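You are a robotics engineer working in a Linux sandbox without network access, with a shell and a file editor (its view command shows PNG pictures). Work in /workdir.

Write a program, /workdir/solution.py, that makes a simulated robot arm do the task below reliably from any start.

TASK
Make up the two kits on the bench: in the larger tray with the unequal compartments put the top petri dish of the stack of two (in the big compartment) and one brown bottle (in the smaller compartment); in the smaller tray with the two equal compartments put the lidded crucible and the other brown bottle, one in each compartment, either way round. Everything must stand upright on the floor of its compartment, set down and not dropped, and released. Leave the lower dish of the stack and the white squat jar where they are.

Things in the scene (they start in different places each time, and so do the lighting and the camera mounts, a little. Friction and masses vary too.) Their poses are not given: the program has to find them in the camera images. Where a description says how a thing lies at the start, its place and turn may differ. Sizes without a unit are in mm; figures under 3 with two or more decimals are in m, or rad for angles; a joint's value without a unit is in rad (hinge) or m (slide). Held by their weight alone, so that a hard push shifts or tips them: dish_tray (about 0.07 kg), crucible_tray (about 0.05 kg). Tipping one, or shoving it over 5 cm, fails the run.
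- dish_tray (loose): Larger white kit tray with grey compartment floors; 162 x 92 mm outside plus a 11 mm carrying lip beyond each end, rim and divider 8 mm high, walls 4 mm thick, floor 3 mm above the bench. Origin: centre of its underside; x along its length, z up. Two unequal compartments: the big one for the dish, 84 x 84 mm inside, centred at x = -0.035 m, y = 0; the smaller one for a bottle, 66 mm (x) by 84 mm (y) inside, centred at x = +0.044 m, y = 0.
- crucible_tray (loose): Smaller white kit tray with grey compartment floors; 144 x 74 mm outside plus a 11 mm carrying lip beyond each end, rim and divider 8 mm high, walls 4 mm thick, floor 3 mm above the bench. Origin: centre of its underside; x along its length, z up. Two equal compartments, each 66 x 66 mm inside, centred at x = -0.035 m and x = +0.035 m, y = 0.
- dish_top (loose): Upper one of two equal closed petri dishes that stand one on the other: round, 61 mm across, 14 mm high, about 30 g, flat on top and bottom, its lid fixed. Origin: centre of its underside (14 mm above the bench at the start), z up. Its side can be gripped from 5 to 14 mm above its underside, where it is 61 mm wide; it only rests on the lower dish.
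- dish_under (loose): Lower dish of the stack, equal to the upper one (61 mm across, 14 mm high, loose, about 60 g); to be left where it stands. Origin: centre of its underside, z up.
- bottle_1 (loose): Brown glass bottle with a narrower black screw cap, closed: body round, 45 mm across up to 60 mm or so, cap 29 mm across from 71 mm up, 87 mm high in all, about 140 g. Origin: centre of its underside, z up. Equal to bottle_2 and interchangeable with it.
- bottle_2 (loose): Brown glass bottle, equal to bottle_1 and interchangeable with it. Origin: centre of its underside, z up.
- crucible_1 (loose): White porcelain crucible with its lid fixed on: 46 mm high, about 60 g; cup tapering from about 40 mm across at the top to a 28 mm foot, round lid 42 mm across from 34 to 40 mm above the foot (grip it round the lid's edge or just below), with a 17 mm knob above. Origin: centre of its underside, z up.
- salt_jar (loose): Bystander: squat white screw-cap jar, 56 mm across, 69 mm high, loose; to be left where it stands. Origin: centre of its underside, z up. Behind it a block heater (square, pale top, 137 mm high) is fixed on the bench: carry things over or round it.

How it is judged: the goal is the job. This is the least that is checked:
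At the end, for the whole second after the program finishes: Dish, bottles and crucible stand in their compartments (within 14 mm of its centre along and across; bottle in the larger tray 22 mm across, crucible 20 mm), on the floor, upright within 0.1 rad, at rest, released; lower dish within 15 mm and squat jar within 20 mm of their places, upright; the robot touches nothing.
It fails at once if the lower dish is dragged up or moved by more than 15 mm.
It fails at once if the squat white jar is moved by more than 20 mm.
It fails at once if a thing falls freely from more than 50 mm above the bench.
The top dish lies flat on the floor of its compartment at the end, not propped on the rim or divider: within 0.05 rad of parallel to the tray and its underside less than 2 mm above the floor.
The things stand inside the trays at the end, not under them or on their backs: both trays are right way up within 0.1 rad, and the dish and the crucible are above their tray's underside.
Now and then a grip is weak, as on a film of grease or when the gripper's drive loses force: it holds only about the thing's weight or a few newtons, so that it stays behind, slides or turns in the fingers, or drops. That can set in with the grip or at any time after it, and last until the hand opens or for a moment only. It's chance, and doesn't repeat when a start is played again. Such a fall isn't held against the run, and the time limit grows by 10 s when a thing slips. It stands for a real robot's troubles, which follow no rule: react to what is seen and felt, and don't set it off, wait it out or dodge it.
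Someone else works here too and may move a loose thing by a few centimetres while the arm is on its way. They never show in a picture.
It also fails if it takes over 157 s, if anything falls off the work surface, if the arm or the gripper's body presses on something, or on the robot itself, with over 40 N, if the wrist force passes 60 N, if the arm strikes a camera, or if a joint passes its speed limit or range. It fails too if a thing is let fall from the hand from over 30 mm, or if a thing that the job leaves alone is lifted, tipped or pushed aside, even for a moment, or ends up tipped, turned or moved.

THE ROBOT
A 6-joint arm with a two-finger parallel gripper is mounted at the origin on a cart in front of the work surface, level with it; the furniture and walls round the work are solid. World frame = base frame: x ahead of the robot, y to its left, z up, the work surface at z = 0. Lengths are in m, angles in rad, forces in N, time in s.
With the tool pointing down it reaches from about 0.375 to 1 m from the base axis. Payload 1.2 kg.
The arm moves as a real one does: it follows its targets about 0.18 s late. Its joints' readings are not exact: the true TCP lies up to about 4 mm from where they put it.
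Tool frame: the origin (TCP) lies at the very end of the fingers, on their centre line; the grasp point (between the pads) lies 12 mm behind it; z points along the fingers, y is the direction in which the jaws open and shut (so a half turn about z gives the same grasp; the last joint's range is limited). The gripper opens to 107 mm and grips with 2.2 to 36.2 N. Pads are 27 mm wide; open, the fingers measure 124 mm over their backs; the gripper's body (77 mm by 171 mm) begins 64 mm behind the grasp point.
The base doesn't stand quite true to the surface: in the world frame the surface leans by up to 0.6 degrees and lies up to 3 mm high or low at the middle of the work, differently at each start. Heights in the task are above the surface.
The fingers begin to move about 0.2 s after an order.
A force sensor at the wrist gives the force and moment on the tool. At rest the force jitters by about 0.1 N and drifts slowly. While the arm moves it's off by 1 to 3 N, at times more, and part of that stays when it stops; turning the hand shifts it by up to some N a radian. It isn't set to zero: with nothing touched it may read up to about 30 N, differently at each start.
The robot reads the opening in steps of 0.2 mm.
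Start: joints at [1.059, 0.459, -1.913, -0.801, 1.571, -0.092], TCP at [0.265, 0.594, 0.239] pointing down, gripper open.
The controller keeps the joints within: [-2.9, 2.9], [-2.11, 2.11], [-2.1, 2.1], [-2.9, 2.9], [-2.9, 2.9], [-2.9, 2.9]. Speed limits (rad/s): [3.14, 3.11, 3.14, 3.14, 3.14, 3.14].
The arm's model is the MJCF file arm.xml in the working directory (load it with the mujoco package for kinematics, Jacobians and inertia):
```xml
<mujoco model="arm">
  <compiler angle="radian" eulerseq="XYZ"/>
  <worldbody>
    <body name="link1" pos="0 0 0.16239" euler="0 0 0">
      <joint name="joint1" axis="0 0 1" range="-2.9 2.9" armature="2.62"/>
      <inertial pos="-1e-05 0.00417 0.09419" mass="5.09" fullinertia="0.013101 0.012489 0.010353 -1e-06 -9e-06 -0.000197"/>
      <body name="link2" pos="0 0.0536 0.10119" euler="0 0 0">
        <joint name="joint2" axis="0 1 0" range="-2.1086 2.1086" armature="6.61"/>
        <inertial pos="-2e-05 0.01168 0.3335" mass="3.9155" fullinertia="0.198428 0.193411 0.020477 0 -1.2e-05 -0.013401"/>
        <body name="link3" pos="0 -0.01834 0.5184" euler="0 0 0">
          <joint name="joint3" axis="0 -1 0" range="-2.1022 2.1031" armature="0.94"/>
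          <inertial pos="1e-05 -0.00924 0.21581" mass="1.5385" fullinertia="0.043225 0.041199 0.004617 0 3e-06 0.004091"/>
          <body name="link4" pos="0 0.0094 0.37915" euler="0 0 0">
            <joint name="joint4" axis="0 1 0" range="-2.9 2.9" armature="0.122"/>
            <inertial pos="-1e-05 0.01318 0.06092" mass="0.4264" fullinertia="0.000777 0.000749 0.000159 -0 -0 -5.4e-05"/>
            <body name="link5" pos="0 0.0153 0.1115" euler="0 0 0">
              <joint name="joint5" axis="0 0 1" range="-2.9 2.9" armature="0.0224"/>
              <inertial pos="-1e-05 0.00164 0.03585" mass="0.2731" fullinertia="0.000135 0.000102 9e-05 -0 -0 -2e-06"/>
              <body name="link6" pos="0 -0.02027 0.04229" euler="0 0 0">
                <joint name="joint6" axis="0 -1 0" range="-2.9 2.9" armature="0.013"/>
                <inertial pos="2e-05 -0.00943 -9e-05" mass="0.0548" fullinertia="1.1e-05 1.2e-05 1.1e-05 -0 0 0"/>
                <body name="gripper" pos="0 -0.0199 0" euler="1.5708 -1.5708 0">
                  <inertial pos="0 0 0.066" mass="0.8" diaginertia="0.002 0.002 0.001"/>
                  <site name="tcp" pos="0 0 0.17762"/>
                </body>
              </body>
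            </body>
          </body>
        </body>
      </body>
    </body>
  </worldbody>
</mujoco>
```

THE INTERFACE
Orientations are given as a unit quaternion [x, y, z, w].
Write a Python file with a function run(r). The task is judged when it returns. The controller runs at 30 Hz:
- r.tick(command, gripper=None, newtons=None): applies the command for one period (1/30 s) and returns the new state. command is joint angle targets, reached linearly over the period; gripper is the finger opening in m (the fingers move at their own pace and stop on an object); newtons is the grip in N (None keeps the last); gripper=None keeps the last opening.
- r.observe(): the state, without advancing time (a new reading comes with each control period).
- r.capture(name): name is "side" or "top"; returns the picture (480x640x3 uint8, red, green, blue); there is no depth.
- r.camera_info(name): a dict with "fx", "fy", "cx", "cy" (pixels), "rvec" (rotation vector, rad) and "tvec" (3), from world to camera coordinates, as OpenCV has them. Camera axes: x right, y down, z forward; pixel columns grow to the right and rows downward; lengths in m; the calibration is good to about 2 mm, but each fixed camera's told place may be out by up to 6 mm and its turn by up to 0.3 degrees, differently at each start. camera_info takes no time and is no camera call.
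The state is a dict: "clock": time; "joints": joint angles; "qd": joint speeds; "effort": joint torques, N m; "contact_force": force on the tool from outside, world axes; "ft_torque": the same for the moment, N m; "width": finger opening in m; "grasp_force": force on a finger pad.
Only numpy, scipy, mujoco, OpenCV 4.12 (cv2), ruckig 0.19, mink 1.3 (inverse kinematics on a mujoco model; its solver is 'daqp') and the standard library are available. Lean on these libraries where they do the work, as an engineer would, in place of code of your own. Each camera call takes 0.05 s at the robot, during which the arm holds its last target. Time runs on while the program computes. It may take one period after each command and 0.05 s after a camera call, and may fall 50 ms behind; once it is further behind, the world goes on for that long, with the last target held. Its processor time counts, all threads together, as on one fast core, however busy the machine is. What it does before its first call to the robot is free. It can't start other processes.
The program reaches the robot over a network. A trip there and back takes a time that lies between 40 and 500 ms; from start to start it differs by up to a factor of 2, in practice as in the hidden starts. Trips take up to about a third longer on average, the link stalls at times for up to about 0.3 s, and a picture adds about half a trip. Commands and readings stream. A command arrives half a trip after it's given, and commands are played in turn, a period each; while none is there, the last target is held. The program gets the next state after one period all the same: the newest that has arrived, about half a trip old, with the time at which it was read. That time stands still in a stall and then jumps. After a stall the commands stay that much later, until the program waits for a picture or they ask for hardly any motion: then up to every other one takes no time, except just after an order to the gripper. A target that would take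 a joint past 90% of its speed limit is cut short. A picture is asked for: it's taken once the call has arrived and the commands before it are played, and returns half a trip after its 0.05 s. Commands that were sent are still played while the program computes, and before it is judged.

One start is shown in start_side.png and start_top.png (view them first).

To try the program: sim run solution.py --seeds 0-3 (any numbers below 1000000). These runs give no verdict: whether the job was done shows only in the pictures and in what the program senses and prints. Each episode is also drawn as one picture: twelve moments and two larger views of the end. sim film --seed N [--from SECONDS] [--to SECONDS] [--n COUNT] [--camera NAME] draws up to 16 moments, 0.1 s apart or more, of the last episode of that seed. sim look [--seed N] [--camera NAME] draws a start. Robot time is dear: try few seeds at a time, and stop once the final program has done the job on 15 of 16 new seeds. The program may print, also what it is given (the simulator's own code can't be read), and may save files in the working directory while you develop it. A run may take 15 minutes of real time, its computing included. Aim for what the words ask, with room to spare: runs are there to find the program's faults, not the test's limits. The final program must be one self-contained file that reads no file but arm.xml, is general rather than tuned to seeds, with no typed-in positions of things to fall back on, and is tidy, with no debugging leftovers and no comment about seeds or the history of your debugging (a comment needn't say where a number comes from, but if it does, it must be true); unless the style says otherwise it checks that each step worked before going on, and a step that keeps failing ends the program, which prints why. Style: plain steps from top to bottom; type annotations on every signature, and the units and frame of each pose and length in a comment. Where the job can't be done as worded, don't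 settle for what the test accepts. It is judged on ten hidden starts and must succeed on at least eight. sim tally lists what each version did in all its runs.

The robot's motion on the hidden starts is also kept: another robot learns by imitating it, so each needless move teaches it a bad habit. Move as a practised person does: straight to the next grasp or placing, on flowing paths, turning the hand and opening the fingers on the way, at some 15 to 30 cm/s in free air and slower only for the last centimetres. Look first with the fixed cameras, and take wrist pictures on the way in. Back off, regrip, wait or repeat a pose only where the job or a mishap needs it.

View /workdir/start_side.png

View /workdir/start_top.png

```bash
cd /workdir; ls -la; cat arm.xml | head -5; sim --help; sim run --help; sim look --help; sim film --help; nproc; python -V
```

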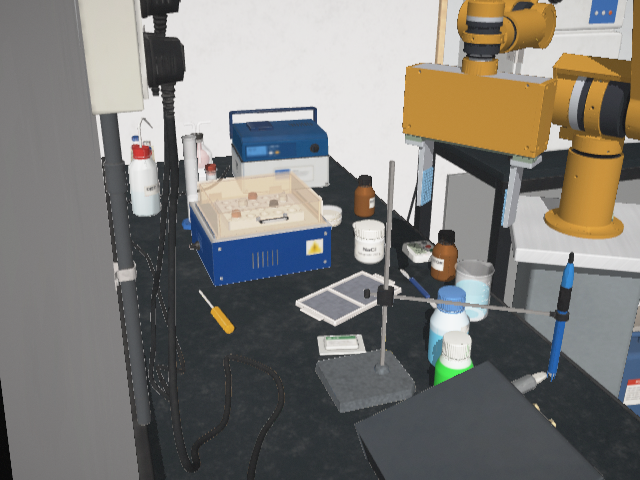

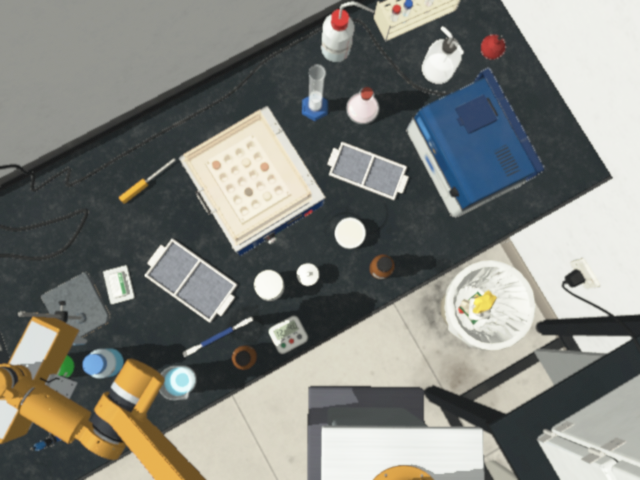

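```text
total 780
drwxr-xr-x  3 agent agent   4096 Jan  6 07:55 .
drwxr-xr-x 23 root  root    4096 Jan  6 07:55 ..
-rw-r--r--  1 agent agent   2074 Jan  1  1970 arm.xml
drwxr-xr-x  2 agent agent   4096 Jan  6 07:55 pics
-rw-r--r--  1 agent agent 395394 Jan  1  1970 start_side.png
-rw-r--r--  1 agent agent 381601 Jan  1  1970 start_top.png
<mujoco model="arm">
  <compiler angle="radian" eulerseq="XYZ"/>
  <worldbody>
    <body name="link1" pos="0 0 0.16239" euler="0 0 0">
      <joint name="joint1" axis="0 0 1" range="-2.9 2.9" armature="2.62"/>
usage: sim [-h] {run,look,film,tally} ...

positional arguments:
  {run,look,film,tally}

options:
  -h, --help            show this help message and exit
usage: sim run [-h] [--seeds SEEDS] [--film] program

positional arguments:
  program

options:
  -h, --help     show this help message and exit
  --seeds SEEDS
  --film
usage: sim look [-h] [--seed SEED] [--camera CAMERA]

options:
  -h, --help       show this help message and exit
  --seed SEED
  --camera CAMERA
usage: sim film [-h] [--seed SEED] [--from START] [--to STOP] [--n N]
                [--camera CAMERA]

options:
  -h, --help       show this help message and exit
  --seed SEED
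  --from START
  --to STOP
  --n N
  --camera CAMERA
4
Python 3.13.15
```

```bash
cd /workdir; for s in 0 1 2 3; do sim look --seed $s; done; ls -la pics; sim tally
```

```text
picture: /workdir/pics/look_1.png
picture: /workdir/pics/look_2.png
picture: /workdir/pics/look_3.png
picture: /workdir/pics/look_4.png
total 1568
drwxr-xr-x 2 agent agent   4096 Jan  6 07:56 .
drwxr-xr-x 3 agent agent   4096 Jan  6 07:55 ..
-rw-r--r-- 1 agent agent 395717 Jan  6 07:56 look_1.png
-rw-r--r-- 1 agent agent 393675 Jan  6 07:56 look_2.png
-rw-r--r-- 1 agent agent 398704 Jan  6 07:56 look_3.png
-rw-r--r-- 1 agent agent 399466 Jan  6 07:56 look_4.png
no runs yet
```

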